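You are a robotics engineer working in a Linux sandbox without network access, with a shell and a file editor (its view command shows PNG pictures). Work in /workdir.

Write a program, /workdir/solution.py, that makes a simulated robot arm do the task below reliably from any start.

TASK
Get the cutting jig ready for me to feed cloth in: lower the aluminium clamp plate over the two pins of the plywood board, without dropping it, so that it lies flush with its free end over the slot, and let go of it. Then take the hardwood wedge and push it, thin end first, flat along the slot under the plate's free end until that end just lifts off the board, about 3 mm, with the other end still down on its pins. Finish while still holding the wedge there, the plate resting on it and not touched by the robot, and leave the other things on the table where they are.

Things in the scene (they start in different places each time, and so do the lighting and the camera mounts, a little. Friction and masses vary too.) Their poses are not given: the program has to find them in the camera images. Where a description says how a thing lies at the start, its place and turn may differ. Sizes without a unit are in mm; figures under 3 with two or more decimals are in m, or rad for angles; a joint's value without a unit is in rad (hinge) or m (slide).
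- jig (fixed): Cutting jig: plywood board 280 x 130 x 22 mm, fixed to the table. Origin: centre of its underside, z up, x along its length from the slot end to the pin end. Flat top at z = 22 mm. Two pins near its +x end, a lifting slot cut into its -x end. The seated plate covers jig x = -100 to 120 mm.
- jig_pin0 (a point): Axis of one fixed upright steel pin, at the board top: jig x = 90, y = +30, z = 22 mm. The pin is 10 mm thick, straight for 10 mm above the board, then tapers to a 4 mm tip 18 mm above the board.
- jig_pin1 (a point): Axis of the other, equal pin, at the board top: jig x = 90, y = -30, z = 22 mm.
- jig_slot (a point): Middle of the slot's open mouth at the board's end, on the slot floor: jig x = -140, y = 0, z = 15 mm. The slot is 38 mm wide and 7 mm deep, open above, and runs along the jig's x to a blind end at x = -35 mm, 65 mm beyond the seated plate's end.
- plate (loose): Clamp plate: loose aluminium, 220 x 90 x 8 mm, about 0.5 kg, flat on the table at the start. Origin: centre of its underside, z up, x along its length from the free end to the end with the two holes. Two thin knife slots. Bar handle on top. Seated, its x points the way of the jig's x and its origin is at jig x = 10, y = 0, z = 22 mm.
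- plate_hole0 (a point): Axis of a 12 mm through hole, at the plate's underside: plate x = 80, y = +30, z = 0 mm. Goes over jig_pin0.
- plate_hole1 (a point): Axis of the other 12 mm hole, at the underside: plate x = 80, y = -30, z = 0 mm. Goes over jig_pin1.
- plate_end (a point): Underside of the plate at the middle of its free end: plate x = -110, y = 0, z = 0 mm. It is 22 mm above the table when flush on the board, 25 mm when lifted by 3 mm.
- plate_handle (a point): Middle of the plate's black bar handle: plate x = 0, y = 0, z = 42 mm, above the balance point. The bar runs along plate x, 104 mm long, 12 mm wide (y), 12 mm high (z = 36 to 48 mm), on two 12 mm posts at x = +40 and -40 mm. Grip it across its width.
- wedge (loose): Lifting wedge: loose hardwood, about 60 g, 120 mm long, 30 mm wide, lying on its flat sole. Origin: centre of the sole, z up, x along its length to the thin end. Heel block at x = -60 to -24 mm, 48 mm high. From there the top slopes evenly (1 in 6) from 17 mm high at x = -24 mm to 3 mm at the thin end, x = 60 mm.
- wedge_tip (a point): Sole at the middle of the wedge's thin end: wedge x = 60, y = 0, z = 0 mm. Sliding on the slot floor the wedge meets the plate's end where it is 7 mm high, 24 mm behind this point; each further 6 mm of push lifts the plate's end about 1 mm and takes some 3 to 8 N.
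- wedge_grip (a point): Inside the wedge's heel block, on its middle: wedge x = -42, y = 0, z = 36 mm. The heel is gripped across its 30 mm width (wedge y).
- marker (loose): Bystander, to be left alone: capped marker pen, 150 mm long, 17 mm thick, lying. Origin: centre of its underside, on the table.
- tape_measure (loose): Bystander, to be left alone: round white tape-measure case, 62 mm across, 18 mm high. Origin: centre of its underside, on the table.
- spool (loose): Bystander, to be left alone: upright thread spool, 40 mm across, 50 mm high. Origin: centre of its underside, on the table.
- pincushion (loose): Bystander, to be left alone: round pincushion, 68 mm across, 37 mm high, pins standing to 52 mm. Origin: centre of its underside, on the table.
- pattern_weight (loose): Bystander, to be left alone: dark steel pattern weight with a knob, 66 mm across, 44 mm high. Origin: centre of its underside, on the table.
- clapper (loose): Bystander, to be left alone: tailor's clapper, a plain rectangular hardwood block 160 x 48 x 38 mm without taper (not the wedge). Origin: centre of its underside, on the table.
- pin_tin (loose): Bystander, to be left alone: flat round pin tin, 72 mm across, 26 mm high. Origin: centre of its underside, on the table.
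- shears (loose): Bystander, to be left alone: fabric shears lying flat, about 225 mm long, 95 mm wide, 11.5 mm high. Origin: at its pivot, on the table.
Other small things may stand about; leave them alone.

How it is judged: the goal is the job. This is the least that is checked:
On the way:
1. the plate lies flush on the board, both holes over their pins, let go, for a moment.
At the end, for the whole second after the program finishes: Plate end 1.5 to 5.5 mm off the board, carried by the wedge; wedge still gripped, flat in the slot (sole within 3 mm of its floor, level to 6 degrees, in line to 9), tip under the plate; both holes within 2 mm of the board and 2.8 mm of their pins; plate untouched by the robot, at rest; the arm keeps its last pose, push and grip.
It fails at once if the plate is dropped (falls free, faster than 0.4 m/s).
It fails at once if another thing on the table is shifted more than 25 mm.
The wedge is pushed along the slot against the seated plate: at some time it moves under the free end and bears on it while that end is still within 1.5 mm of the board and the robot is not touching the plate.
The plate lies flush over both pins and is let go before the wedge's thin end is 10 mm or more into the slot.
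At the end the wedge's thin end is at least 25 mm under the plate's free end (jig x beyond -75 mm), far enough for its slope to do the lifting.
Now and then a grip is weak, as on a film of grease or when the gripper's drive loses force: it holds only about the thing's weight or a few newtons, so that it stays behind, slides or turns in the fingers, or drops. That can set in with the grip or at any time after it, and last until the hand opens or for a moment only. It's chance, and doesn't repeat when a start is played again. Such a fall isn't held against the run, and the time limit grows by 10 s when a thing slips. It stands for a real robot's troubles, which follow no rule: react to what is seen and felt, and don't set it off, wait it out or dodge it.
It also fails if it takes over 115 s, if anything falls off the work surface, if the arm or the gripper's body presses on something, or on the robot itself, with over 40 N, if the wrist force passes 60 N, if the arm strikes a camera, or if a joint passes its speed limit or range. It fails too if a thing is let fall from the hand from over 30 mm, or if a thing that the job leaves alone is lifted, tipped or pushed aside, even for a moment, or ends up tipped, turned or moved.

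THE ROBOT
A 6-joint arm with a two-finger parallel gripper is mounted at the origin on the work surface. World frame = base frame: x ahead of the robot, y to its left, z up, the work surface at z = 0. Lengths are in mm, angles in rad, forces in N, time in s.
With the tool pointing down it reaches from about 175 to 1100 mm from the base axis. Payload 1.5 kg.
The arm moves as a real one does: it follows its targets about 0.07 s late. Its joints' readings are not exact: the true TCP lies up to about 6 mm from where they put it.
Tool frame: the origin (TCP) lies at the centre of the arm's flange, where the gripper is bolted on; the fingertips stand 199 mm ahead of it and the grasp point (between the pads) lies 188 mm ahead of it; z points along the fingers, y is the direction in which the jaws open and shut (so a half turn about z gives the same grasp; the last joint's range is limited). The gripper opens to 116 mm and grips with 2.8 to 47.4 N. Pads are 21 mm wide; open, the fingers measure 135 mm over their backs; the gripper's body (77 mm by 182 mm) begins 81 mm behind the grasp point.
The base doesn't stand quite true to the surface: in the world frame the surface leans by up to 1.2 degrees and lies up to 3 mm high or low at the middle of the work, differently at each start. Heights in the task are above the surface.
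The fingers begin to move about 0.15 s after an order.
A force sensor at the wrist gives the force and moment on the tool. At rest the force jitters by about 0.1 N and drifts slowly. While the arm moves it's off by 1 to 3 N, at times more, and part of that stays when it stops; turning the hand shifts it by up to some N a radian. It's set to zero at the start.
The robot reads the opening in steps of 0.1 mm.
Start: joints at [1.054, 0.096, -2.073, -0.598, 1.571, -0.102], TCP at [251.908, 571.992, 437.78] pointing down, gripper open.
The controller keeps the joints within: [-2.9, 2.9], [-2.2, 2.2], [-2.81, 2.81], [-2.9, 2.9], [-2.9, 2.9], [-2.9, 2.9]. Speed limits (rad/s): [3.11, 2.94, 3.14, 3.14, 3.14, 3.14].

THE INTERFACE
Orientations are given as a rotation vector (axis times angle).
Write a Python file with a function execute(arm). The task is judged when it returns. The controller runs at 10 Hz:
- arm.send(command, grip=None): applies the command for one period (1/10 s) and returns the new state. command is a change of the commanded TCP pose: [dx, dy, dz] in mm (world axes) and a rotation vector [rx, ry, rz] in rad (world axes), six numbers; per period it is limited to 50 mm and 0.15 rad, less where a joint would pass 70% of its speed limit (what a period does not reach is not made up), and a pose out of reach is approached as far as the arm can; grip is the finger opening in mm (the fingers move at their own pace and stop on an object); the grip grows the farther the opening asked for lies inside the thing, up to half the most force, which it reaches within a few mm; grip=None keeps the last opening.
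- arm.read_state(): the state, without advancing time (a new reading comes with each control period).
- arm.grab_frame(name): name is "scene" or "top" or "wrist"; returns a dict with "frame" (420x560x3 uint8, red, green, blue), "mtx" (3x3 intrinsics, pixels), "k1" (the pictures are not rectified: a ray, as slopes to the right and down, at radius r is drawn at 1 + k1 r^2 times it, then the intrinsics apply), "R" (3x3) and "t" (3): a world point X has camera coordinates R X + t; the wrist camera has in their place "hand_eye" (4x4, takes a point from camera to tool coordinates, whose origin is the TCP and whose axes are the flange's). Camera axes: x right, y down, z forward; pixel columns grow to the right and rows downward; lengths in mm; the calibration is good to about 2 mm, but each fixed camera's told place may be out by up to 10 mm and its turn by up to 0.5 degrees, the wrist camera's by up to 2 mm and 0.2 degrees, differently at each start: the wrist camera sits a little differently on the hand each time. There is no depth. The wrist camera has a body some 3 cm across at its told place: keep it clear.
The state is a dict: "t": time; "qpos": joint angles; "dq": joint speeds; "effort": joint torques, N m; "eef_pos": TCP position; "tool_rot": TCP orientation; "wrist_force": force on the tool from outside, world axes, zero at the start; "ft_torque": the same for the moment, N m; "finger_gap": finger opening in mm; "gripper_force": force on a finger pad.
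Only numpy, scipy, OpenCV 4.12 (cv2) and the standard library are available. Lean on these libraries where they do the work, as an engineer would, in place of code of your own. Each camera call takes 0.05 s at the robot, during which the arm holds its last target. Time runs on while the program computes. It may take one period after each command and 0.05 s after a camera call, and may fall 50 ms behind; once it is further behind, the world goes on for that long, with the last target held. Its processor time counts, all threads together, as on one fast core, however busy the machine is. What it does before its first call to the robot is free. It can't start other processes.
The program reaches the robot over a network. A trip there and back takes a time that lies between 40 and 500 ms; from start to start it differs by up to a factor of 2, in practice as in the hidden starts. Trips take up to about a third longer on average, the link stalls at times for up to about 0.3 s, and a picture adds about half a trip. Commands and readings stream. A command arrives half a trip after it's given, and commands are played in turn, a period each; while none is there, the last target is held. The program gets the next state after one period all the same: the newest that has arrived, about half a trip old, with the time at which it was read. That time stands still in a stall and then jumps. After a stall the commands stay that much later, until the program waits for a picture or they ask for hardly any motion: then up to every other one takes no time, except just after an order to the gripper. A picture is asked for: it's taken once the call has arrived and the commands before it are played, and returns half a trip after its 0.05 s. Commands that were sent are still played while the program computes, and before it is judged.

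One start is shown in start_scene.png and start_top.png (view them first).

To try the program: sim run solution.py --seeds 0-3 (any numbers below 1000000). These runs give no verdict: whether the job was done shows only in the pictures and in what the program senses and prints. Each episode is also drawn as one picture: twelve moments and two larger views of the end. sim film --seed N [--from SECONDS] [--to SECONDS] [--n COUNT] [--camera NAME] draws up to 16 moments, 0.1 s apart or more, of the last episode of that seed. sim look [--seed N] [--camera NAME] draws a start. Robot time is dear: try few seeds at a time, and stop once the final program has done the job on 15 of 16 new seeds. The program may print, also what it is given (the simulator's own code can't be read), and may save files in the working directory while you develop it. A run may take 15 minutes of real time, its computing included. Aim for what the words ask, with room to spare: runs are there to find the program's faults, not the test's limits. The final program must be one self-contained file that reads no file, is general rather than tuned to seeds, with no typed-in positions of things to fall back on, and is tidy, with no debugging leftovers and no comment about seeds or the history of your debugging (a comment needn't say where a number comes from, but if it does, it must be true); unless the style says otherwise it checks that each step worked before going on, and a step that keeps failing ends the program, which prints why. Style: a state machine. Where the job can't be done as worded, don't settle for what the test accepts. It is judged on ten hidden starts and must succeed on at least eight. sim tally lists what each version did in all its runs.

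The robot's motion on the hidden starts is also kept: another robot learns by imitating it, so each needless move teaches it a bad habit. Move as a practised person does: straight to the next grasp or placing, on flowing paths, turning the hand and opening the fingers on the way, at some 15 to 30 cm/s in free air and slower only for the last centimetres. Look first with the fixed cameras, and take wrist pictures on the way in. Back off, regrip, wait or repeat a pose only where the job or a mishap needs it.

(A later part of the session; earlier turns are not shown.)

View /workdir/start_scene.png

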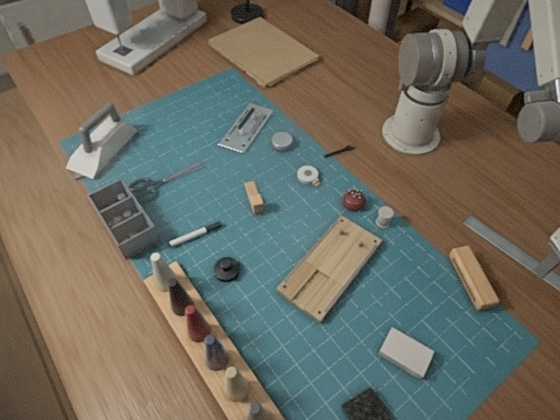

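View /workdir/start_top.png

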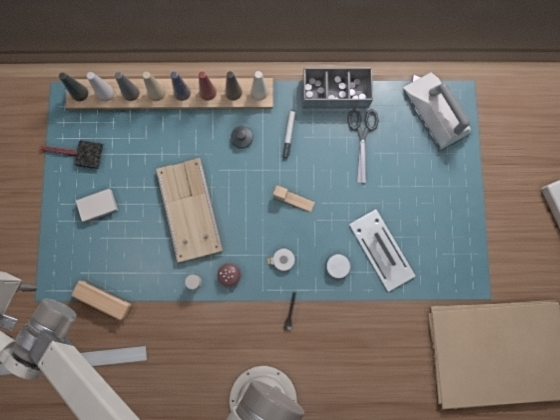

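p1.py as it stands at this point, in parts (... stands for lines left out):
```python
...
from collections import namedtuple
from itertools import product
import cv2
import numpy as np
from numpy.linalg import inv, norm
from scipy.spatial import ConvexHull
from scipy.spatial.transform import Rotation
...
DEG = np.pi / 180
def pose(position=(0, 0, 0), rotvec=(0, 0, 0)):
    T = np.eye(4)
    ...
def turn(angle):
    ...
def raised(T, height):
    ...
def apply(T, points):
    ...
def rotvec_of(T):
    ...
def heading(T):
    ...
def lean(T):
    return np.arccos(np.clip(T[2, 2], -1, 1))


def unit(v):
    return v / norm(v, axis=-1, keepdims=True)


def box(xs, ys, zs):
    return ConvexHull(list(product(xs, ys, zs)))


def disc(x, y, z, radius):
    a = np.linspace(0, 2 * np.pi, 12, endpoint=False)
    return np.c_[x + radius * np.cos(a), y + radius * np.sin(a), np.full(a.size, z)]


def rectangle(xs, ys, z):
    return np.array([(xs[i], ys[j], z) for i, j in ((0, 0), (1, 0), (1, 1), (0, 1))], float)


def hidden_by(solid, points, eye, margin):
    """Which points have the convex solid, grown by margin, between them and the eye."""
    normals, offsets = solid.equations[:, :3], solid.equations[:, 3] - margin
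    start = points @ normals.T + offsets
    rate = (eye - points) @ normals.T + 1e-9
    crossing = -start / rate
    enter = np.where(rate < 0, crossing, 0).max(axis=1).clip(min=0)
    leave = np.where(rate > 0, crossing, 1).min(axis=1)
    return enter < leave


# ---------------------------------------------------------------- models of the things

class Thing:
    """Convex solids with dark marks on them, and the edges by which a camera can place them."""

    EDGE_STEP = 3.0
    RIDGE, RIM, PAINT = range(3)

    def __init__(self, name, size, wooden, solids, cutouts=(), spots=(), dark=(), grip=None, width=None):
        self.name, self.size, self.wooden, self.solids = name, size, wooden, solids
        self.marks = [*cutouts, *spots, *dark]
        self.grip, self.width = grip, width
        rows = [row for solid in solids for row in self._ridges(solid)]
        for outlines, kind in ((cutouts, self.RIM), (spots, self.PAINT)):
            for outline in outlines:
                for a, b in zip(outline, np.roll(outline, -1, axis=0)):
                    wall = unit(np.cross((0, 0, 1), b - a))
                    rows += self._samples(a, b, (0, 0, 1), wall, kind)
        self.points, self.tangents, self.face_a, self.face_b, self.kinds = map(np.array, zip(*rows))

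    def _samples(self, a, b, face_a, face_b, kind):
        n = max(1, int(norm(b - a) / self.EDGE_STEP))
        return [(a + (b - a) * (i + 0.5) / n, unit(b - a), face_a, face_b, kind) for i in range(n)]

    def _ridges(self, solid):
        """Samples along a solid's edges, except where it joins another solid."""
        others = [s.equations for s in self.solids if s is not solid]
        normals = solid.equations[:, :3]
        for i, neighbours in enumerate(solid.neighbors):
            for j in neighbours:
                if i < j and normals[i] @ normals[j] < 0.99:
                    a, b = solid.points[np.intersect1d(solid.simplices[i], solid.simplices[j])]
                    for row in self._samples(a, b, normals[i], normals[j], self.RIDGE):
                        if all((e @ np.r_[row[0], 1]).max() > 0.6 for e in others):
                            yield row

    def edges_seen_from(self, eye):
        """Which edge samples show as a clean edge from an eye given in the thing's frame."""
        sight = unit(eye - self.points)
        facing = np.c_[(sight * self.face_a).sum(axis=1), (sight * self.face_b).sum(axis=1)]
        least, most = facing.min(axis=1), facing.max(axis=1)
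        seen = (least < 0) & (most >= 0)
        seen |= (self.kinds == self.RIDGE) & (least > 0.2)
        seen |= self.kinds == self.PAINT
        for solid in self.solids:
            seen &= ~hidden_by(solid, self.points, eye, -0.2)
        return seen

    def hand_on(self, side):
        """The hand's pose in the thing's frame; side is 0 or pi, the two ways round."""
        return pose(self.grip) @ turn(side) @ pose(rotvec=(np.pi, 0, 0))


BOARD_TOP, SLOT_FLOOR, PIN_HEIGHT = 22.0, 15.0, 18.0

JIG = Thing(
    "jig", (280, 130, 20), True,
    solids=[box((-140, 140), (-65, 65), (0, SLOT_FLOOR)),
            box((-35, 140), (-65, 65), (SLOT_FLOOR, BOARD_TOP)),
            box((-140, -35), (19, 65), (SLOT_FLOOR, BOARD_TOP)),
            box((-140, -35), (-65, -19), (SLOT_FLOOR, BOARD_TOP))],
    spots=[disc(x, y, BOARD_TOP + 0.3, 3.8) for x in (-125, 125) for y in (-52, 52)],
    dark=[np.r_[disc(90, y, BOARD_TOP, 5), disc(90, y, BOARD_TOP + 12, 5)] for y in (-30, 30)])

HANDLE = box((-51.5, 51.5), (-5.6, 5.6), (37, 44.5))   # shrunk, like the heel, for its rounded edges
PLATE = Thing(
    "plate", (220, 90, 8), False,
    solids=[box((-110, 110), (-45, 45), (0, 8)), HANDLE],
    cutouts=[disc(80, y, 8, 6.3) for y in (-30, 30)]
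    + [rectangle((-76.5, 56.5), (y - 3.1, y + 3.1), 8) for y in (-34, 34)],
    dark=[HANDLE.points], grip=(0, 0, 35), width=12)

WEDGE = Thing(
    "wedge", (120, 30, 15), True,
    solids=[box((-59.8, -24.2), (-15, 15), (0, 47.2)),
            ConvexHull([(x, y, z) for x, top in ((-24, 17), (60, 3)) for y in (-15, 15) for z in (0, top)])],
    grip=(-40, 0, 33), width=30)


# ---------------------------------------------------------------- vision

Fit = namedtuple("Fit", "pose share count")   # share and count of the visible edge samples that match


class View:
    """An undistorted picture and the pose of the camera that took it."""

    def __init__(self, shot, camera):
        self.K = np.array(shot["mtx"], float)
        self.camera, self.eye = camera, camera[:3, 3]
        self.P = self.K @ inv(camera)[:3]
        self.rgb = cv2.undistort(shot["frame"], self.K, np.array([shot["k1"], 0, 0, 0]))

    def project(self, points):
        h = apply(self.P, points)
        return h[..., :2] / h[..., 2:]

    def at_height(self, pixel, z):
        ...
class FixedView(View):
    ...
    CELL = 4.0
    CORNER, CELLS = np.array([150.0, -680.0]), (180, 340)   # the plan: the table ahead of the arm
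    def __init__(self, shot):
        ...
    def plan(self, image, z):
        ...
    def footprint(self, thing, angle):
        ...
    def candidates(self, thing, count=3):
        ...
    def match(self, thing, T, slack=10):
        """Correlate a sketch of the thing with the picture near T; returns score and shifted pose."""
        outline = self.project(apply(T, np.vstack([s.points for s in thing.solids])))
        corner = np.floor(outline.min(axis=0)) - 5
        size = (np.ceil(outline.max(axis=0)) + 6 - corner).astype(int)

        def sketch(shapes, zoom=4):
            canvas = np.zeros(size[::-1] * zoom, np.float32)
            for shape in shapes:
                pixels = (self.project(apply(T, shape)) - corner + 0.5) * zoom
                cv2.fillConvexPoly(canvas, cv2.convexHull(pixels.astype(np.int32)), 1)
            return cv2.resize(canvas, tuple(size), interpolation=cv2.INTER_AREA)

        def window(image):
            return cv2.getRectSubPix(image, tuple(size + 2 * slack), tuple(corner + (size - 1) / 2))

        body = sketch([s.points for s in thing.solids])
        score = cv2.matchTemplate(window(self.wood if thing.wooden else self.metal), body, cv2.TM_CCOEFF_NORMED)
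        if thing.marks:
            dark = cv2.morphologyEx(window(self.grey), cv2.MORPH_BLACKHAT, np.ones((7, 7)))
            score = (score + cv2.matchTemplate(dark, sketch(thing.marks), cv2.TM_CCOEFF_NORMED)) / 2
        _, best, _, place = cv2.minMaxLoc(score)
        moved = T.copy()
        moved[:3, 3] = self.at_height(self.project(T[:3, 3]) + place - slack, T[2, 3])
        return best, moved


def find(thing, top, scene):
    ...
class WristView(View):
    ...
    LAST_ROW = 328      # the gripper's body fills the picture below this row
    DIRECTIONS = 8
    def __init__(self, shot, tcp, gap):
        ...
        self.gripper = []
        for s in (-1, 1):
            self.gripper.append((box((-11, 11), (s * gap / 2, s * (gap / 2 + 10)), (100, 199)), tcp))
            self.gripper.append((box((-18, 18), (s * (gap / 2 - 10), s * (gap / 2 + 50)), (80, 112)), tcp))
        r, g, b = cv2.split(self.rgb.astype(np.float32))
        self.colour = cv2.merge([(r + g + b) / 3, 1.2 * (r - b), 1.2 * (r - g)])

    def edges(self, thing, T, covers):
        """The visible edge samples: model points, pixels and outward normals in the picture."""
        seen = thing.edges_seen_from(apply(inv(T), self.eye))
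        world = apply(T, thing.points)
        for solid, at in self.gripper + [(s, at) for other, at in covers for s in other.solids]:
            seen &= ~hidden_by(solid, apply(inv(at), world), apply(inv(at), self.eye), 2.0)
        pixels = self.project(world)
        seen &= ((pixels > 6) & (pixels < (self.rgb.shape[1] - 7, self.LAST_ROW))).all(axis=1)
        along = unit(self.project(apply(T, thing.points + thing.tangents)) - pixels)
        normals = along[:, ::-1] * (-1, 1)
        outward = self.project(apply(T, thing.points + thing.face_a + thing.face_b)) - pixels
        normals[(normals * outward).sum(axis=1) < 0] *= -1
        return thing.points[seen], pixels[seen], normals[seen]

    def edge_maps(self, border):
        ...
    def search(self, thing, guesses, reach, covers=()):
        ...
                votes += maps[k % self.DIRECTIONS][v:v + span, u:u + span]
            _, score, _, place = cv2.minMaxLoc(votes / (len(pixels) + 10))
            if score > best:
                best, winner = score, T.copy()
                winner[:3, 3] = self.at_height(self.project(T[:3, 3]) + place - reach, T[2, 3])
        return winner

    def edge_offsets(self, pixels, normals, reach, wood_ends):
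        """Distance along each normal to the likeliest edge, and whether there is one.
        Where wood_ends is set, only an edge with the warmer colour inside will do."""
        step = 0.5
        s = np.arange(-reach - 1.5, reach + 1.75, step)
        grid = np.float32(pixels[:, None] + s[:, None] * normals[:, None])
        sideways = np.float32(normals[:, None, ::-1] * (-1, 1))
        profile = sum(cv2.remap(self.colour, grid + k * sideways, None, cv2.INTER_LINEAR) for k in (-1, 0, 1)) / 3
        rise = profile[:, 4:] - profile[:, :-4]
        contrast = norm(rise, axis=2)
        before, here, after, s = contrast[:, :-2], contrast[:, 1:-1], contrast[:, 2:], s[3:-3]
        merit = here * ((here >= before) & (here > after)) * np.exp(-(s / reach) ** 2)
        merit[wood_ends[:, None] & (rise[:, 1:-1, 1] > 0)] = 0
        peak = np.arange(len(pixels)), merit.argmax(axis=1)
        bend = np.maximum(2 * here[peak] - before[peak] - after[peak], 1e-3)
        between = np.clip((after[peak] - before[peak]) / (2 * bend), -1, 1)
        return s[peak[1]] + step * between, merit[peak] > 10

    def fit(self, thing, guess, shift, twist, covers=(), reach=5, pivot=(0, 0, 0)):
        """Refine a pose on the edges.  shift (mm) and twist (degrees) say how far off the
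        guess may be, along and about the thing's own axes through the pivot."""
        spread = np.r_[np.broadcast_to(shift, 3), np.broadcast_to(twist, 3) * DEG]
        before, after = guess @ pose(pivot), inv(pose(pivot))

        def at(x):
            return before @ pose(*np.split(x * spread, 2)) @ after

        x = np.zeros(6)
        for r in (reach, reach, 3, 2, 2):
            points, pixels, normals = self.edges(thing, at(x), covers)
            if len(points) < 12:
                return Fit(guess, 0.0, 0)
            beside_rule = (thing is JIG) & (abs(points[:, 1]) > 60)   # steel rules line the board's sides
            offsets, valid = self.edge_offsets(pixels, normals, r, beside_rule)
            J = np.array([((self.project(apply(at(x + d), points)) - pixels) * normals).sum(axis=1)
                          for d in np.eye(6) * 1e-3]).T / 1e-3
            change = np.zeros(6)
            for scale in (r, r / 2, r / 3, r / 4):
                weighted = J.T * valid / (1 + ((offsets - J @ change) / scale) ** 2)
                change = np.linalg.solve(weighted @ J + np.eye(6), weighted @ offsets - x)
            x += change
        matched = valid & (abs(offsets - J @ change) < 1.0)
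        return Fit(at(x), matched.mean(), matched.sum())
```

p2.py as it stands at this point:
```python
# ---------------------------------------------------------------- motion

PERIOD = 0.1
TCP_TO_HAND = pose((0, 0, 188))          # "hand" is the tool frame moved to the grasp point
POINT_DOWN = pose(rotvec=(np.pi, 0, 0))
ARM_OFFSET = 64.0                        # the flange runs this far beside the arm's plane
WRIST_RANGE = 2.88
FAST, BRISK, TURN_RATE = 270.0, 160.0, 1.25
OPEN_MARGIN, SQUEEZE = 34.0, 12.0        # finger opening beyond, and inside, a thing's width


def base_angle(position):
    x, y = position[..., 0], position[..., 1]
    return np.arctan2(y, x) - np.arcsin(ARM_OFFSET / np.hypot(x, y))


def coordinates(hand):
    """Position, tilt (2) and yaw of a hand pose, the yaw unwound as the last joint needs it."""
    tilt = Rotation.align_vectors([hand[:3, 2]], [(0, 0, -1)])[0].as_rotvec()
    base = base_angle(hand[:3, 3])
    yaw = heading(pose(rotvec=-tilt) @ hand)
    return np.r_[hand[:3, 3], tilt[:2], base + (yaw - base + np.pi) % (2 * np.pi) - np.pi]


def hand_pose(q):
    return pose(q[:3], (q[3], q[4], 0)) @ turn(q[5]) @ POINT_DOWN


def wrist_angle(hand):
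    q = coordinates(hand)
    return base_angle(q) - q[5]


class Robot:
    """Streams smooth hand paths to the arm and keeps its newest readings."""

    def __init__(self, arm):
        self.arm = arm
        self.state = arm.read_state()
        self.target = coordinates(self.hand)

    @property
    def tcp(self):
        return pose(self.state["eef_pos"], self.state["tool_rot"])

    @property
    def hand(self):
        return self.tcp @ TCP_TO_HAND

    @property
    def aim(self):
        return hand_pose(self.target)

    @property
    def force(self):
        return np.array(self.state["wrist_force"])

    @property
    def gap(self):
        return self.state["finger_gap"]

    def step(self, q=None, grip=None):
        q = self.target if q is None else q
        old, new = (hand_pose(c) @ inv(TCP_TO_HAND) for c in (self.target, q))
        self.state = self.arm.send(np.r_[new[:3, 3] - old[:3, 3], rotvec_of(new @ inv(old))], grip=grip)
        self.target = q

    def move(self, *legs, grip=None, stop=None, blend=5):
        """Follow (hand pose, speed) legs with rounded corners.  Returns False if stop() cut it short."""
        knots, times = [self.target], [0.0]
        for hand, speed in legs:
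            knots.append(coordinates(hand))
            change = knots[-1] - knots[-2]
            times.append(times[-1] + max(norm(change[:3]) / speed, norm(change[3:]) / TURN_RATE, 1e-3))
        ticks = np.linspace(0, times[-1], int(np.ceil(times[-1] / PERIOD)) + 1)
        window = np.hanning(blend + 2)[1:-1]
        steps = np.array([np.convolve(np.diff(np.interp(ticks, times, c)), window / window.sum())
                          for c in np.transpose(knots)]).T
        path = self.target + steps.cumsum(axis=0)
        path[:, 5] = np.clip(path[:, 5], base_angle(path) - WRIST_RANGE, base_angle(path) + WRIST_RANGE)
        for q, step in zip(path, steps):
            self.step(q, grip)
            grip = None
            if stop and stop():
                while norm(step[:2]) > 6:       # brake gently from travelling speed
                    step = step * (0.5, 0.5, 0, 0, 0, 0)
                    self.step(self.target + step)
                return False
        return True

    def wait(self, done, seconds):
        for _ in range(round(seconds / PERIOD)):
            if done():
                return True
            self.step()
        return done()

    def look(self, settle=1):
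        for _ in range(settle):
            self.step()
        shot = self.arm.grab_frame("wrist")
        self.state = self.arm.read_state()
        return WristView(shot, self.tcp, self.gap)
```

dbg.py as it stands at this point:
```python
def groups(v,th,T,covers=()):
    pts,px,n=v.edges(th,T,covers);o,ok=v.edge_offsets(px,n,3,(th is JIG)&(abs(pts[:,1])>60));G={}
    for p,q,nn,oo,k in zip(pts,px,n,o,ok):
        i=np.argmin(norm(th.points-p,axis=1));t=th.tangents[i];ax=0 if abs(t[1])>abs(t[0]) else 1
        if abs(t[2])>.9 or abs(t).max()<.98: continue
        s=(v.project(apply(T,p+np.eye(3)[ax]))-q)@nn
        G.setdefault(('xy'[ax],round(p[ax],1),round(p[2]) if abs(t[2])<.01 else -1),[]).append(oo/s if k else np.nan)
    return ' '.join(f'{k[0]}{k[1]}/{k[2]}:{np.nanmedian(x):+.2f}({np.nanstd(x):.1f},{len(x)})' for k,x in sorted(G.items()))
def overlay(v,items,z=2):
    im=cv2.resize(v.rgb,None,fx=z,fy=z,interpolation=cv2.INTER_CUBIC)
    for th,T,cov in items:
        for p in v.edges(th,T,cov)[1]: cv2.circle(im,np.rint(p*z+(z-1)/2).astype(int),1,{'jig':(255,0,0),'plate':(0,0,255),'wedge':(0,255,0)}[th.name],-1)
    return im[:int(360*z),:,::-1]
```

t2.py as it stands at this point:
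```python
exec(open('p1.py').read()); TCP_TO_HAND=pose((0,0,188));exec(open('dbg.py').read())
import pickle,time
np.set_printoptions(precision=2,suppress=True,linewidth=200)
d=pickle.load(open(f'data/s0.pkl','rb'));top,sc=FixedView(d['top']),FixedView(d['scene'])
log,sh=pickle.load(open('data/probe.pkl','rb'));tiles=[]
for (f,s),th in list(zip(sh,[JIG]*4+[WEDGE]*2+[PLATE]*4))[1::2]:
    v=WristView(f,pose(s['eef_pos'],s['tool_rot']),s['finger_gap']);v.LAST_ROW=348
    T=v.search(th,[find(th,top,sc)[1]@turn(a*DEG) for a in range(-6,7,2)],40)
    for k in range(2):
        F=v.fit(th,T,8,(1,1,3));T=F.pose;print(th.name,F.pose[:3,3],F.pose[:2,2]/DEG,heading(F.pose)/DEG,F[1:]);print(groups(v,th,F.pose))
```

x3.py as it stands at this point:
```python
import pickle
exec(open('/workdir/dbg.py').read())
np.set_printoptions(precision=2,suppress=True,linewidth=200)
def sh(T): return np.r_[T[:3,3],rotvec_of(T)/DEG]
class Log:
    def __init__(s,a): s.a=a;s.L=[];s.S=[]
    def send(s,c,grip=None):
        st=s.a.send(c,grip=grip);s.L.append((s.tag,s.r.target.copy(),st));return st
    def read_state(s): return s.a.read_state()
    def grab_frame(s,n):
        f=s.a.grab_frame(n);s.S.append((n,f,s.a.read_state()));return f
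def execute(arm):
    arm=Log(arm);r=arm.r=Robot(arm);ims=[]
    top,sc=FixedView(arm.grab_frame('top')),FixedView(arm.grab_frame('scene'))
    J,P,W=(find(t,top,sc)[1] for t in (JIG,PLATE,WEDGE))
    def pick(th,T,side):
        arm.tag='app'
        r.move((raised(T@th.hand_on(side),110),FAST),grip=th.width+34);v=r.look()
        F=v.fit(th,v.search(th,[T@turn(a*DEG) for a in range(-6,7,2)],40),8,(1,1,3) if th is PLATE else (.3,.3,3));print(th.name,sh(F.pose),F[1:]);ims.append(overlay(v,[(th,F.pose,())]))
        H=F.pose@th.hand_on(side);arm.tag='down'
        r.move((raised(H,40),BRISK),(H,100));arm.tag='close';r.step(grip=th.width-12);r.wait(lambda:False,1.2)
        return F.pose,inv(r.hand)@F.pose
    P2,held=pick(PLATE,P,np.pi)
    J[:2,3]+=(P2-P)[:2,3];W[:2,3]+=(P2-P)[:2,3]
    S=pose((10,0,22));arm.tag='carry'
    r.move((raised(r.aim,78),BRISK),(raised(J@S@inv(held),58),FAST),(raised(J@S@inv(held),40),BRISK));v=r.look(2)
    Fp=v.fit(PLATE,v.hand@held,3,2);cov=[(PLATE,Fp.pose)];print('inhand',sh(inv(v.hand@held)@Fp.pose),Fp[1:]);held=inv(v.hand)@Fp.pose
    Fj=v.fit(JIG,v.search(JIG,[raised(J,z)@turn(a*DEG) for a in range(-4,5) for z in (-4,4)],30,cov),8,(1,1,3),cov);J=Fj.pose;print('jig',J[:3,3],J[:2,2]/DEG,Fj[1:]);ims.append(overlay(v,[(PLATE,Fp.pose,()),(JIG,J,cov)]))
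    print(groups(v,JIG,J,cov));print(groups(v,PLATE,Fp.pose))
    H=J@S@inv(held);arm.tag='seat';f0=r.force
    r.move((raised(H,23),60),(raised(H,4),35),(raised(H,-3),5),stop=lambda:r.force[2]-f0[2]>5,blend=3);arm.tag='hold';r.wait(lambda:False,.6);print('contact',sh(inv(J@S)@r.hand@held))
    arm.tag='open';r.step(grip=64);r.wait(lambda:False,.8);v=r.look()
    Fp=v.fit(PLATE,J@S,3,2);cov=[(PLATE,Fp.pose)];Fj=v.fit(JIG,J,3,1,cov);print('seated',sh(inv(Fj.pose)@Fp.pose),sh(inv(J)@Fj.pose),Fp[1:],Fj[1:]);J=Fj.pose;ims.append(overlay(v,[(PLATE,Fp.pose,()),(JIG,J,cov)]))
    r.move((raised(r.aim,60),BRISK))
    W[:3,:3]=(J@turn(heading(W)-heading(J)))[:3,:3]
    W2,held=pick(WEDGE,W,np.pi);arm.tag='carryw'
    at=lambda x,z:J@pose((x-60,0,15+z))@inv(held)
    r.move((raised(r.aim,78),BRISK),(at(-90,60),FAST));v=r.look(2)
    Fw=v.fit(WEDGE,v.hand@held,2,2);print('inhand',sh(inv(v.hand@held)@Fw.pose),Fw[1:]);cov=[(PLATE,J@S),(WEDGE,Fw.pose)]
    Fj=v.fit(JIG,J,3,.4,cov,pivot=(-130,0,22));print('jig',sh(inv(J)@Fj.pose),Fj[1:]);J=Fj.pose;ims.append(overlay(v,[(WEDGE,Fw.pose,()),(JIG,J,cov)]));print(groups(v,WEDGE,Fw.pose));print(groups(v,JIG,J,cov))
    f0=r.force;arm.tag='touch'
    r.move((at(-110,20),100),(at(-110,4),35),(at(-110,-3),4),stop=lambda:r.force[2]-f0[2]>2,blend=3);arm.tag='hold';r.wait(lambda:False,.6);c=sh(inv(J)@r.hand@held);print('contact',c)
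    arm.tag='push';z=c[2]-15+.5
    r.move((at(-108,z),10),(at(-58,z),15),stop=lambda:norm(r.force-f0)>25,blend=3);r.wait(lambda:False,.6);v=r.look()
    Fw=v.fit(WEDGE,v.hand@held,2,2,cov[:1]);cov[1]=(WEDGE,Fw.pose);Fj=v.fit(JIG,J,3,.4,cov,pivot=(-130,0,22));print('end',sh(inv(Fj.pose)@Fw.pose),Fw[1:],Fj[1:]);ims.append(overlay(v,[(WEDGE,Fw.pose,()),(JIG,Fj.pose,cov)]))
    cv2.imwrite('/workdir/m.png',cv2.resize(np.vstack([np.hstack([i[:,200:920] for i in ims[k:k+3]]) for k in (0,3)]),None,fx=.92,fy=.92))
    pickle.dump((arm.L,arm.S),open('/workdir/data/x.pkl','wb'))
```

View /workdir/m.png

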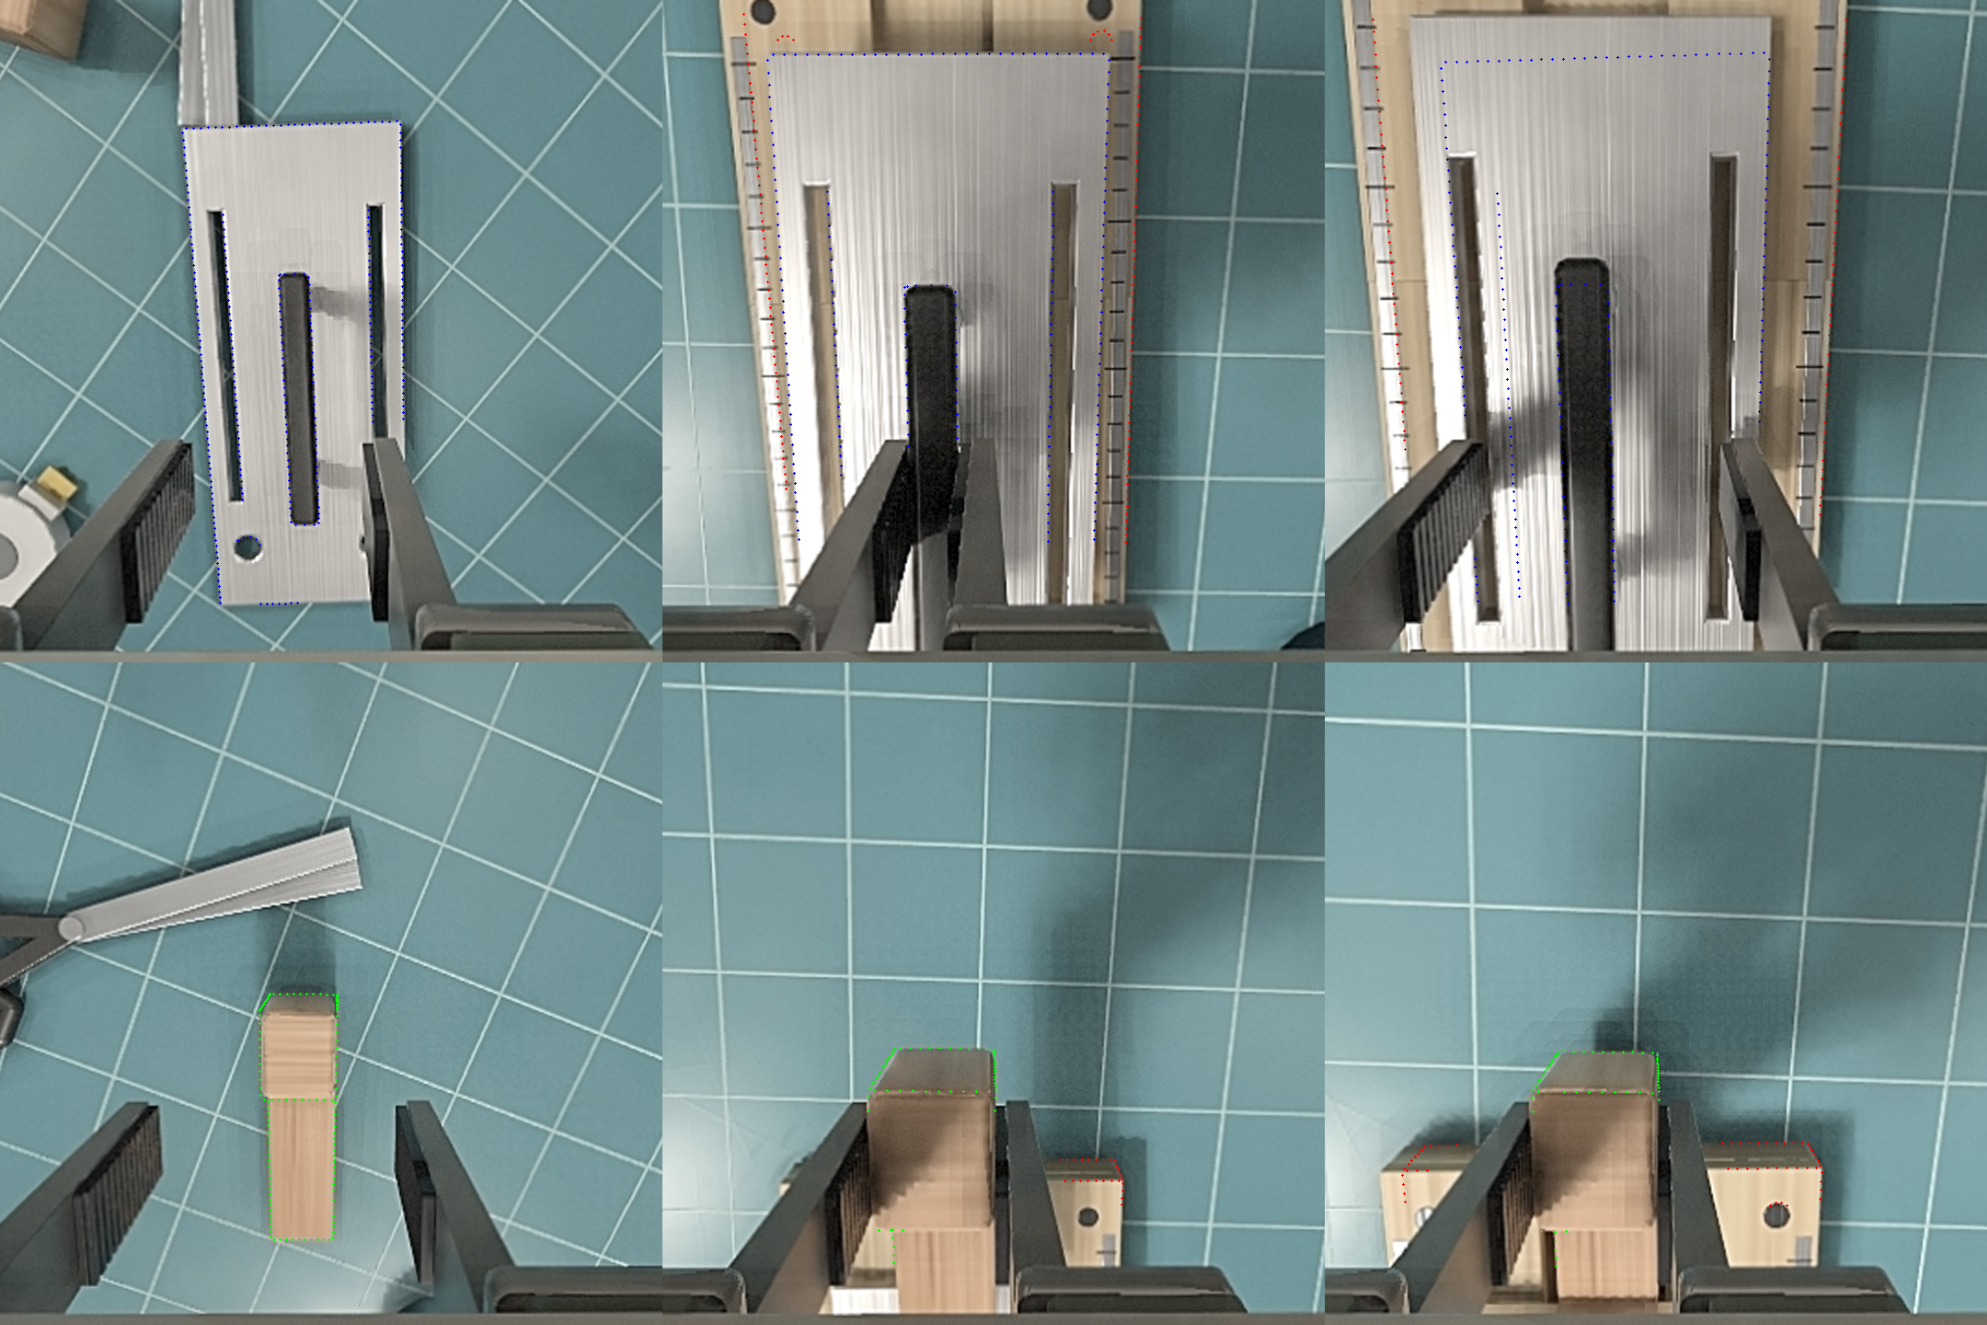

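```bash
cd /workdir; python3 - <<'E'
s=open('p1.py').read()
a=s.index('class Thing:');b=s.index('# ---------------------------------------------------------------- vision')
s=s[:a]+'''class Thing:
    """Convex solids with marks on them, and the edges by which a camera can place them.

    size: length, width and height of the outline seen from above.  parts: pairs of a solid and
    the radius of its edges.  cutouts, inlays: outlines on top.  dark: shapes that look dark from
    afar.  grip, width: where the thing is gripped, and how wide it is there.
    """

    RIDGE, RIM, INLAY = range(3)

    def __init__(self, name, size, wooden, parts, cutouts=(), inlays=(), dark=(), grip=None, width=None):
        self.name, self.size, self.wooden, self.dark = name, size, wooden, dark
        self.grip, self.width = grip, width
        self.solids = [solid for solid, _ in parts]
        rows = [row for part in parts for row in self._ridges(*part)]
        for outlines, kind in ((cutouts, self.RIM), (inlays, self.INLAY)):
            for outline in outlines:
                for a, b in zip(outline, np.roll(outline, -1, axis=0)):
                    rows += self._samples(a, b, UP, unit(np.cross(UP, b - a)), kind, 0)
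        self.points, self.tangents, self.face_a, self.face_b, self.kinds, self.radii = map(np.array, zip(*rows))

    @staticmethod
    def _samples(a, b, *properties):
        step = 4.0 if abs(b - a)[0] > 50 else 1.5     # sparser on the many long edges
        n = max(1, int(norm(b - a) / step))
        return [(a + (b - a) * (i + 0.5) / n, unit(b - a), *properties) for i in range(n)]

    def _ridges(self, solid, radius):
        """Samples along a solid's edges, except where it joins another solid."""
        others = [s.equations for s in self.solids if s is not solid]
        normals = solid.equations[:, :3]
        for i, neighbours in enumerate(solid.neighbors):
            for j in neighbours:
                if i < j and normals[i] @ normals[j] < 0.99:
                    a, b = solid.points[np.intersect1d(solid.simplices[i], solid.simplices[j])]
                    corner = radius * unit(b - a)
                    for row in self._samples(a + corner, b - corner, normals[i], normals[j], self.RIDGE, radius):
                        if all((e @ np.r_[row[0], 1]).max() > 0.6 for e in others):
                            yield row

    def edges_seen_from(self, eye):
        """Points, tangents and outward directions of the edges that show cleanly from the eye."""
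        sight = unit(eye - self.points)
        facing = np.c_[dot(sight, self.face_a), dot(sight, self.face_b)]
        least, most = facing.min(axis=1), facing.max(axis=1)
        seen = (least < 0) & (most >= 0)
        seen |= (self.kinds == self.RIDGE) & (self.radii == 0) & (least > 0.2)
        seen |= self.kinds == self.INLAY
        for solid in self.solids:
            seen &= ~hidden_by(solid, self.points, eye, -0.2)
        bisector = self.face_a + self.face_b
        outward = unit(np.cross(sight, self.tangents))
        outward[dot(outward, bisector) < 0] *= -1
        points = self.points + self.radii[:, None] * (outward - bisector)
        return points[seen], self.tangents[seen], outward[seen]

    def hand_on(self, side):
        """The hand's pose in the thing's frame; side is 0 (camera towards +x) or pi."""
        return pose(self.grip) @ turn(side) @ POINT_DOWN


BOARD_TOP, SLOT_FLOOR, PIN_HEIGHT = 22.0, 15.0, 18.0

SCREWS = [disc(x, y, BOARD_TOP + 0.3, 3.9) for x in (-125, 125) for y in (-52, 52)]
RULES = [rectangle((-118, 118), (y - 2.5, y + 2.5), BOARD_TOP + 0.3) for y in (-60.5, 60.5)]
PINS = [np.r_[disc(90, y, BOARD_TOP, 5), disc(90, y, BOARD_TOP + 12, 5)] for y in (-30, 30)]
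JIG = Thing(
    "jig", (280, 130, 20), wooden=True,
    parts=[(box((-140, 140), (-65, 65), (0, SLOT_FLOOR)), 0),
           (box((-35, 140), (-65, 65), (SLOT_FLOOR, BOARD_TOP)), 0),
           (box((-140, -35), (19, 65), (SLOT_FLOOR, BOARD_TOP)), 0),
           (box((-140, -35), (-65, -19), (SLOT_FLOOR, BOARD_TOP)), 0)],
    inlays=SCREWS + RULES, dark=SCREWS + PINS)

HANDLE = box((-52, 52), (-6, 6), (36, 48))
HOLES = [disc(80, y, 8, 6.3) for y in (-30, 30)]
KNIFE_SLOTS = [rectangle((-76.5, 56.5), (y - 3.5, y + 3.5), 8) for y in (-34, 34)]
PLATE = Thing(
    "plate", (220, 90, 8), wooden=False,
    parts=[(box((-110, 110), (-45, 45), (0, 8)), 0), (HANDLE, 3)],
    cutouts=HOLES + KNIFE_SLOTS, dark=HOLES + KNIFE_SLOTS + [HANDLE.points], grip=(0, 0, 35), width=12)

RAMP = ConvexHull([(x, y, z) for x, top in ((-24, 17), (60, 3)) for y in (-15, 15) for z in (0, top)])
WEDGE = Thing(
    "wedge", (120, 30, 15), wooden=True,
    parts=[(box((-60, -24), (-15, 15), (0, 48)), 3), (RAMP, 0)], grip=(-40, 0, 33), width=30)


'''+s[b:]
s=s.replace("thing.marks","thing.dark")
s=s.replace('''def box(xs''','''def dot(a, b):
    return (a * b).sum(axis=-1)


def box(xs''',1)
s=s.replace('''    return enter < leave

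''','''    return enter < leave


UP = np.array([0.0, 0.0, 1.0])
POINT_DOWN = pose(rotvec=(np.pi, 0, 0))
TCP_TO_HAND = pose((0, 0, 188))          # "hand" is the tool frame moved to the grasp point

''')
s=s.replace('''Fit = namedtuple("Fit", "pose share count")   # share and count of the visible edge samples that match''',
'''# share: the part of the visible edges that match.  doubt: the position's uncertainty on each axis.
Fit = namedtuple("Fit", "pose share doubt")''')
a=s.index('    def edges(self, thing, T, covers)');b=s.index('    def edge_offsets')
s=s[:a]+'''    def blockers(self, covers):
        return self.gripper + [(solid, at) for thing, at in covers for solid in thing.solids]

    def outline(self, thing, T):
        """Model points, pixels and outward normals in the picture of a thing's edge samples."""
        points, tangents, outward = thing.edges_seen_from(apply(inv(T), self.eye))
        pixels, ahead, outside = self.project(apply(T, [points, points + tangents, points + outward]))
        normals = unit(ahead - pixels)[:, ::-1] * (-1, 1)
        normals[dot(normals, outside - pixels) < 0] *= -1
        return points, pixels, normals

    def edges(self, thing, T, covers):
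        """The outline, less what is outside the picture or behind the gripper or a covering thing."""
        points, pixels, normals = self.outline(thing, T)
        seen = ((pixels > 4) & (pixels < (self.rgb.shape[1] - 5, self.LAST_ROW))).all(axis=1)
        for solid, at in self.blockers(covers):
            seen &= ~hidden_by(solid, apply(inv(at) @ T, points), apply(inv(at), self.eye), 1.5)
        return points[seen], pixels[seen], normals[seen]

    def edge_maps(self, image, covers, border):
        """Saturated edge strength across several directions; a neutral value where nothing can be seen."""
        neutral = 0.4
        blind = np.zeros(image.shape[:2], np.uint8)
        blind[self.LAST_ROW:] = 1
        for solid, at in self.blockers(covers):
            cv2.fillConvexPoly(blind, cv2.convexHull(np.int32(self.project(apply(at, solid.points)))), 1)
        blind = cv2.dilate(blind, np.ones((7, 7))) > 0
        smooth = cv2.GaussianBlur(cv2.medianBlur(image, 5), (0, 0), 1.2)
        dx, dy = (cv2.Sobel(smooth, -1, *order, scale=1 / 8) for order in ((1, 0), (0, 1)))
        maps = []
        for a in np.arange(self.DIRECTIONS) * np.pi / self.DIRECTIONS:
            slope = np.atleast_3d(cv2.addWeighted(dx, np.cos(a), dy, np.sin(a), 0))
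            power = cv2.transform(slope * slope, np.ones((1, slope.shape[2])))
            maps.append(np.pad(np.where(blind, neutral, power / (power + 80)), border, constant_values=neutral))
        return maps

    def search(self, thing, guesses, reach, covers=()):
        """The guesses, each shifted by up to reach pixels onto the picture's edges, best first."""
        # Only the border with the mat counts for the jig: the rules along its sides would mislead.
        image = 3 * np.clip(self.colour[..., 2], -30, 0) if thing is JIG else self.colour
        maps, span = self.edge_maps(image, covers, 2 * reach + 1), 2 * reach + 1
        ranked = []
        for T in guesses:
            _, pixels, normals = self.outline(thing, T)
            corners = np.clip(pixels + reach + 1, 0, np.subtract(maps[0].shape[::-1], span))
            directions = np.arctan2(normals[:, 1], normals[:, 0]) / np.pi * self.DIRECTIONS
            votes = np.zeros((span, span), np.float32)
            for u, v, k in np.rint(np.c_[corners, directions]).astype(int).tolist():
                votes += maps[k % self.DIRECTIONS][v:v + span, u:u + span]
            _, score, _, place = cv2.minMaxLoc(votes / len(pixels))
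            moved = T.copy()
            moved[:3, 3] = self.at_height(self.project(T[:3, 3]) + place - reach, T[2, 3])
            ranked.append((score, moved))
        return [T for _, T in sorted(ranked, key=lambda r: -r[0])]

'''+s[b:]
s=s.replace("return Fit(guess, 0.0, 0)","return Fit(guess, 0.0, spread[:3])")
s=s.replace("(abs(points[:, 1]) > 60)   # steel rules line the board's sides","(abs(points[:, 1]) > 64.5)")
s=s.replace('''J = np.array([((self.project(apply(at(x + d), points)) - pixels) * normals).sum(axis=1)''','''J = np.array([dot(self.project(apply(at(x + d), points)) - pixels, normals)''')
s=s.replace("return Fit(at(x), matched.mean(), matched.sum())","doubt = np.sqrt(np.diag(inv((J.T * matched) @ J + np.eye(6)))) * spread\n        return Fit(at(x), matched.mean(), doubt[:3])")
# the rule's outer edge lies too near the board's to be told apart
s=s.replace("for a, b in zip(outline, np.roll(outline, -1, axis=0)):","for a, b in zip(outline, outline[1:]):")
s=s.replace("a = np.linspace(0, 2 * np.pi, 12, endpoint=False)","a = np.linspace(0, 2 * np.pi, 13)")
s=s.replace("(1, 1), (0, 1))], float)","(1, 1), (0, 1), (0, 0))], float)")
s=s.replace("RULES = [rectangle((-118, 118), (y - 2.5, y + 2.5), BOARD_TOP + 0.3) for y in (-60.5, 60.5)]",
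"RULES = [np.array([(x, s * y, BOARD_TOP + 0.3) for x, y in ((-118, 63), (-118, 58), (118, 58), (118, 63))])\n         for s in (-1, 1)]")
open('p1.py','w').write(s)
s=open('p2.py').read()
s=s.replace('''TCP_TO_HAND = pose((0, 0, 188))          # "hand" is the tool frame moved to the grasp point
POINT_DOWN = pose(rotvec=(np.pi, 0, 0))
''','');open('p2.py','w').write(s)
s=open('dbg.py').read().replace("round(p[ax],1),round(p[2])","round(th.points[i][ax],1),round(th.points[i][2])");open('dbg.py','w').write(s)
E
cat > t2.py <<'E'
exec(open('p1.py').read());exec(open('dbg.py').read())
import pickle,time,warnings;warnings.simplefilter('ignore')
np.set_printoptions(precision=2,suppress=True,linewidth=200,legacy='1.25')
d=pickle.load(open(f'data/s0.pkl','rb'));top,sc=FixedView(d['top']),FixedView(d['scene'])
log,sh=pickle.load(open('data/probe.pkl','rb'));S=pickle.load(open('data/x.pkl','rb'))[1]
T0={th:find(th,top,sc)[1] for th in (JIG,PLATE,WEDGE)}
def mk(f,s,G):
    v=WristView(f,pose(s['eef_pos'],s['tool_rot']),s['finger_gap'])
    r,g,b=cv2.split((v.rgb.astype(np.float32)/150)**G*150/G);v.colour=cv2.merge([(r+g+b)/3,1.2*(r-b),1.2*(r-g)]);return v
def rep(v,th,F,c=()): print(th.name,F.pose[:3,3],F.pose[:2,2]/DEG,round(heading(F.pose)/DEG,2),round(F.share,2),F.doubt);print('    ',groups(v,th,F.pose,c))
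for G in (1,2.2):
  print('G',G)
  for (f,s),th in list(zip(sh,[JIG]*4+[WEDGE]*2+[PLATE]*4))[1::2]+[(S[5][1:],WEDGE),(S[2][1:],PLATE)]:
    v=mk(f,s,G);F=v.fit(th,v.search(th,[T0[th]@turn(a*DEG) for a in range(-6,7,2)],40)[0],8,(1,1,3));rep(v,th,F)
  v=mk(*S[3][1:],G);F=v.fit(PLATE,v.hand@inv(PLATE.hand_on(np.pi)),3,2);rep(v,PLATE,F);c=[(PLATE,F.pose)]
  t=time.time();R=v.search(JIG,[raised(T0[JIG],z)@turn(a*DEG) for a in (-2,-1,0,1,2) for z in (-8,-4,0,4,8)],30,c);print(time.time()-t)
  for T in R[:2]: rep(v,JIG,v.fit(JIG,T,8,(1,1,3),c),c)
  v=mk(*S[6][1:],G);N=v.hand@inv(WEDGE.hand_on(np.pi));F=v.fit(WEDGE,N,3,2);rep(v,WEDGE,F);print((inv(N)@F.pose)[:3,3])
E
OPENBLAS_NUM_THREADS=1 python3 t2.py
```

```text
G 1
jig [489.46 243.76   0.85] [-0.42  1.32] -177.6 0.53 [0.14 0.13 0.38]
     x-140.0/15:-0.08(0.7,24) x-140.0/22:+0.00(0.5,60) x-118.0/22:+nan(nan,6) x118.0/22:+nan(nan,6) y-65.0/22:-0.03(0.9,66) y-58.0/22:+0.29(0.5,59) y58.0/22:-2.25(0.8,59) y65.0/22:+0.09(0.4,67)
jig [518.43 244.19  -6.39] [0.38 0.1 ] -179.11 0.29 [8.   0.21 0.38]
     y-65.0/22:-0.05(0.4,54) y-58.0/22:+0.15(0.8,55) y58.0/22:-0.66(0.9,55) y65.0/22:+0.59(0.8,44)
wedge [ 514.69 -114.13    1.4 ] [ 1.13 -0.69] 110.61 0.95 [0.17 0.11 0.61]
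     x-60.0/48:-0.01(0.2,16) x60.0/0:+0.21(0.2,20) y-15.0/0:+0.08(0.2,41) y15.0/-1:+0.03(0.2,21) y15.0/48:+0.05(0.2,20)
plate [ 470.76 -330.33    2.22] [-0.52 -0.7 ] -140.1 0.95 [0.09 0.07 0.32]
     x-110.0/8:+0.03(0.2,60) x-52.0/36:-0.01(0.0,4) x52.0/48:-0.82(0.0,4) y-45.0/8:-0.09(0.1,54) y-30.5/8:-0.59(0.1,33) y-6.0/48:+0.24(0.1,24) y6.0/36:-0.33(0.1,24) y30.5/8:+0.28(0.2,33) y45.0/8:+0.15(0.1,54)
plate [ 470.36 -330.11    2.45] [-0.4  -0.43] -140.08 0.96 [0.08 0.06 0.32]
     x-110.0/8:-0.02(0.1,60) x-52.0/36:+0.08(0.0,4) y-45.0/8:+0.06(0.1,46) y-30.5/8:-0.47(0.1,33) y-6.0/48:+0.43(0.1,24) y6.0/36:-0.42(0.1,24) y30.5/8:+0.21(0.3,33) y45.0/8:+0.02(0.1,46)
wedge [ 514.16 -109.94    1.27] [-0.03 -0.75] 111.04 1.0 [0.25 0.14 0.65]
     x-60.0/0:-0.10(0.2,16) x-24.0/48:-0.08(0.2,16) x60.0/3:+0.14(0.2,20) y-15.0/-1:+0.15(0.1,19) y-15.0/48:+0.07(0.1,20) y15.0/-1:-0.05(0.2,19) y15.0/48:-0.21(0.2,20)
plate [ 470.75 -330.19    2.12] [-0.67 -0.82] -140.18 0.99 [0.09 0.08 0.31]
     x-110.0/8:-0.01(0.2,60) x-52.0/36:-0.04(0.0,4) x52.0/48:-0.90(0.0,4) x110.0/8:+0.01(0.1,18) y-45.0/8:-0.02(0.1,55) y-30.5/8:-0.55(0.1,33) y-6.0/48:+0.32(0.1,24) y6.0/36:-0.31(0.1,24) y30.5/8:+0.36(0.2,24) y45.0/8:+0.19(0.1,33)
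plate [480.53 252.88  63.24] [0.54 0.48] -178.02 0.94 [0.07 0.07 0.31]
     x-110.0/8:-0.02(0.1,60) x-52.0/36:+0.03(0.0,4) y-45.0/8:-0.04(0.1,35) y-30.5/8:+0.08(0.1,21) y-6.0/48:+0.71(0.3,9) y6.0/36:-0.19(0.1,9) y30.5/8:+0.08(0.3,26) y45.0/8:-0.02(0.1,35)
0.0586857795715332
jig [516.01 269.44  -7.59] [-0.06 -0.02] -175.85 0.32 [8.   0.76 2.1 ]
     y-65.0/22:+nan(nan,48) y-58.0/22:-0.02(0.6,48) y19.0/22:+nan(nan,3) y58.0/22:+nan(nan,3) y65.0/22:-0.09(0.0,3)
jig [515.1  262.3   -4.13] [-0.86 -0.44] -177.11 0.9 [8.   0.14 0.4 ]
     y-65.0/22:-0.04(0.1,48) y-58.0/22:+0.12(0.4,48) y19.0/22:+1.23(0.2,3) y58.0/22:-1.02(0.0,3) y65.0/22:+0.04(0.5,47)
wedge [628.98 259.32  72.42] [-1.06  0.44] -178.51 0.88 [0.3  0.37 2.01]
     x-60.0/0:-0.17(0.2,16) x-24.0/48:+0.04(0.3,5) y-15.0/-1:-0.05(0.4,3) y-15.0/48:-0.60(0.0,2) y15.0/0:-0.59(0.2,6)
[ 1.05 -0.87 -1.99]
G 2.2
jig [489.3  243.64   1.18] [0.3  1.29] -177.7 0.45 [0.15 0.14 0.43]
     x-140.0/15:+0.05(0.8,24) x-140.0/22:+0.03(0.6,60) x-118.0/22:+nan(nan,6) x118.0/22:+nan(nan,6) y-65.0/22:-2.44(1.6,66) y-58.0/22:+0.22(0.6,59) y58.0/22:-2.90(0.2,59) y65.0/22:-0.03(0.4,66)
jig [522.88 268.87  -6.93] [0.55 0.83] -175.34 0.25 [8.   0.27 0.71]
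     x-35.0/22:+nan(nan,24) y-65.0/22:+nan(nan,55) y-58.0/22:+0.43(0.7,55) y-19.0/22:-0.24(0.2,19) y19.0/22:-0.99(0.0,18) y58.0/22:-0.25(0.8,55) y65.0/22:+0.35(0.7,54)
wedge [ 514.65 -114.43    0.23] [ 1.4  -0.75] 110.53 0.95 [0.17 0.11 0.6 ]
     x-60.0/48:-0.05(0.3,16) x60.0/0:+0.13(0.1,20) y-15.0/-1:+0.12(0.1,21) y-15.0/48:+0.35(0.2,20) y15.0/-1:-0.02(0.2,21) y15.0/48:-0.00(0.2,20)
plate [ 470.67 -330.36    1.84] [-0.35 -0.59] -140.1 0.96 [0.09 0.06 0.33]
     x-110.0/8:+0.05(0.2,60) x-52.0/36:-0.03(0.0,4) x52.0/48:-0.53(0.0,4) y-45.0/8:-0.09(0.1,54) y-30.5/8:-0.45(0.1,33) y-6.0/48:+0.18(0.1,24) y6.0/36:-0.23(0.1,24) y30.5/8:+0.09(0.2,33) y45.0/8:+0.22(0.1,54)
plate [ 470.39 -330.02    1.73] [-0.34 -0.45] -140.09 0.96 [0.08 0.06 0.31]
     x-110.0/8:-0.00(0.1,60) x-52.0/36:+0.05(0.0,4) x52.0/48:-0.65(0.0,4) y-45.0/8:-0.01(0.1,46) y-30.5/8:-0.39(0.1,33) y-6.0/48:+0.28(0.1,24) y6.0/36:-0.26(0.1,24) y30.5/8:+0.05(0.2,33) y45.0/8:+0.15(0.1,46)
wedge [ 514.02 -109.58    0.03] [ 0.13 -0.72] 111.04 0.96 [0.26 0.14 0.66]
     x-60.0/0:-0.01(0.2,16) x-24.0/48:+0.00(0.2,16) x60.0/3:+0.11(0.3,20) y-15.0/-1:+0.25(0.1,19) y-15.0/48:+0.09(0.1,20) y15.0/-1:-0.19(0.2,21) y15.0/48:-0.23(0.2,20)
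plate [ 470.67 -330.17    1.55] [-0.54 -0.83] -140.19 0.99 [0.08 0.08 0.28]
     x-110.0/8:+0.03(0.1,60) x-52.0/36:-0.12(0.0,4) x52.0/48:-0.59(0.1,4) x110.0/8:-0.01(0.1,21) y-45.0/8:-0.03(0.1,55) y-30.5/8:-0.44(0.2,33) y-6.0/48:+0.25(0.1,24) y6.0/36:-0.18(0.1,24) y30.5/8:+0.16(0.2,24) y45.0/8:+0.27(0.1,33)
plate [480.6  252.86  63.16] [ 0.8  -0.05] -178.0 0.96 [0.07 0.07 0.3 ]
     x-110.0/8:-0.03(0.1,60) x-52.0/36:+0.05(0.0,4) y-45.0/8:-0.00(0.1,35) y-30.5/8:+0.03(0.1,21) y-6.0/48:+0.08(0.2,9) y6.0/36:+0.07(0.4,9) y30.5/8:-0.00(0.3,26) y45.0/8:-0.00(0.1,35)
0.056852102279663086
jig [514.02 271.42 -13.69] [0.2 0.3] -175.73 0.35 [8.   1.28 3.58]
     y-65.0/22:+0.09(0.0,49) y-58.0/22:+0.04(0.6,50) y-19.0/22:-0.38(0.1,2) y19.0/22:+nan(nan,3) y58.0/22:+nan(nan,3) y65.0/22:+nan(nan,3)
jig [512.42 269.29  -8.04] [0.2  0.07] -175.76 0.33 [8.   0.78 2.15]
     y-65.0/22:+nan(nan,48) y-58.0/22:+0.03(0.6,49) y19.0/22:+nan(nan,3) y58.0/22:+nan(nan,3) y65.0/22:-0.16(0.0,3)
wedge [629.06 258.37  71.89] [-1.36  0.78] -177.48 0.93 [0.28 0.36 1.59]
     x-60.0/0:-0.08(0.1,16) x-24.0/48:+0.02(0.3,4) y-15.0/-1:-0.35(0.4,3) y-15.0/48:-0.36(0.0,2) y15.0/0:-0.55(0.1,6)
[ 1.01  0.08 -2.52]
```

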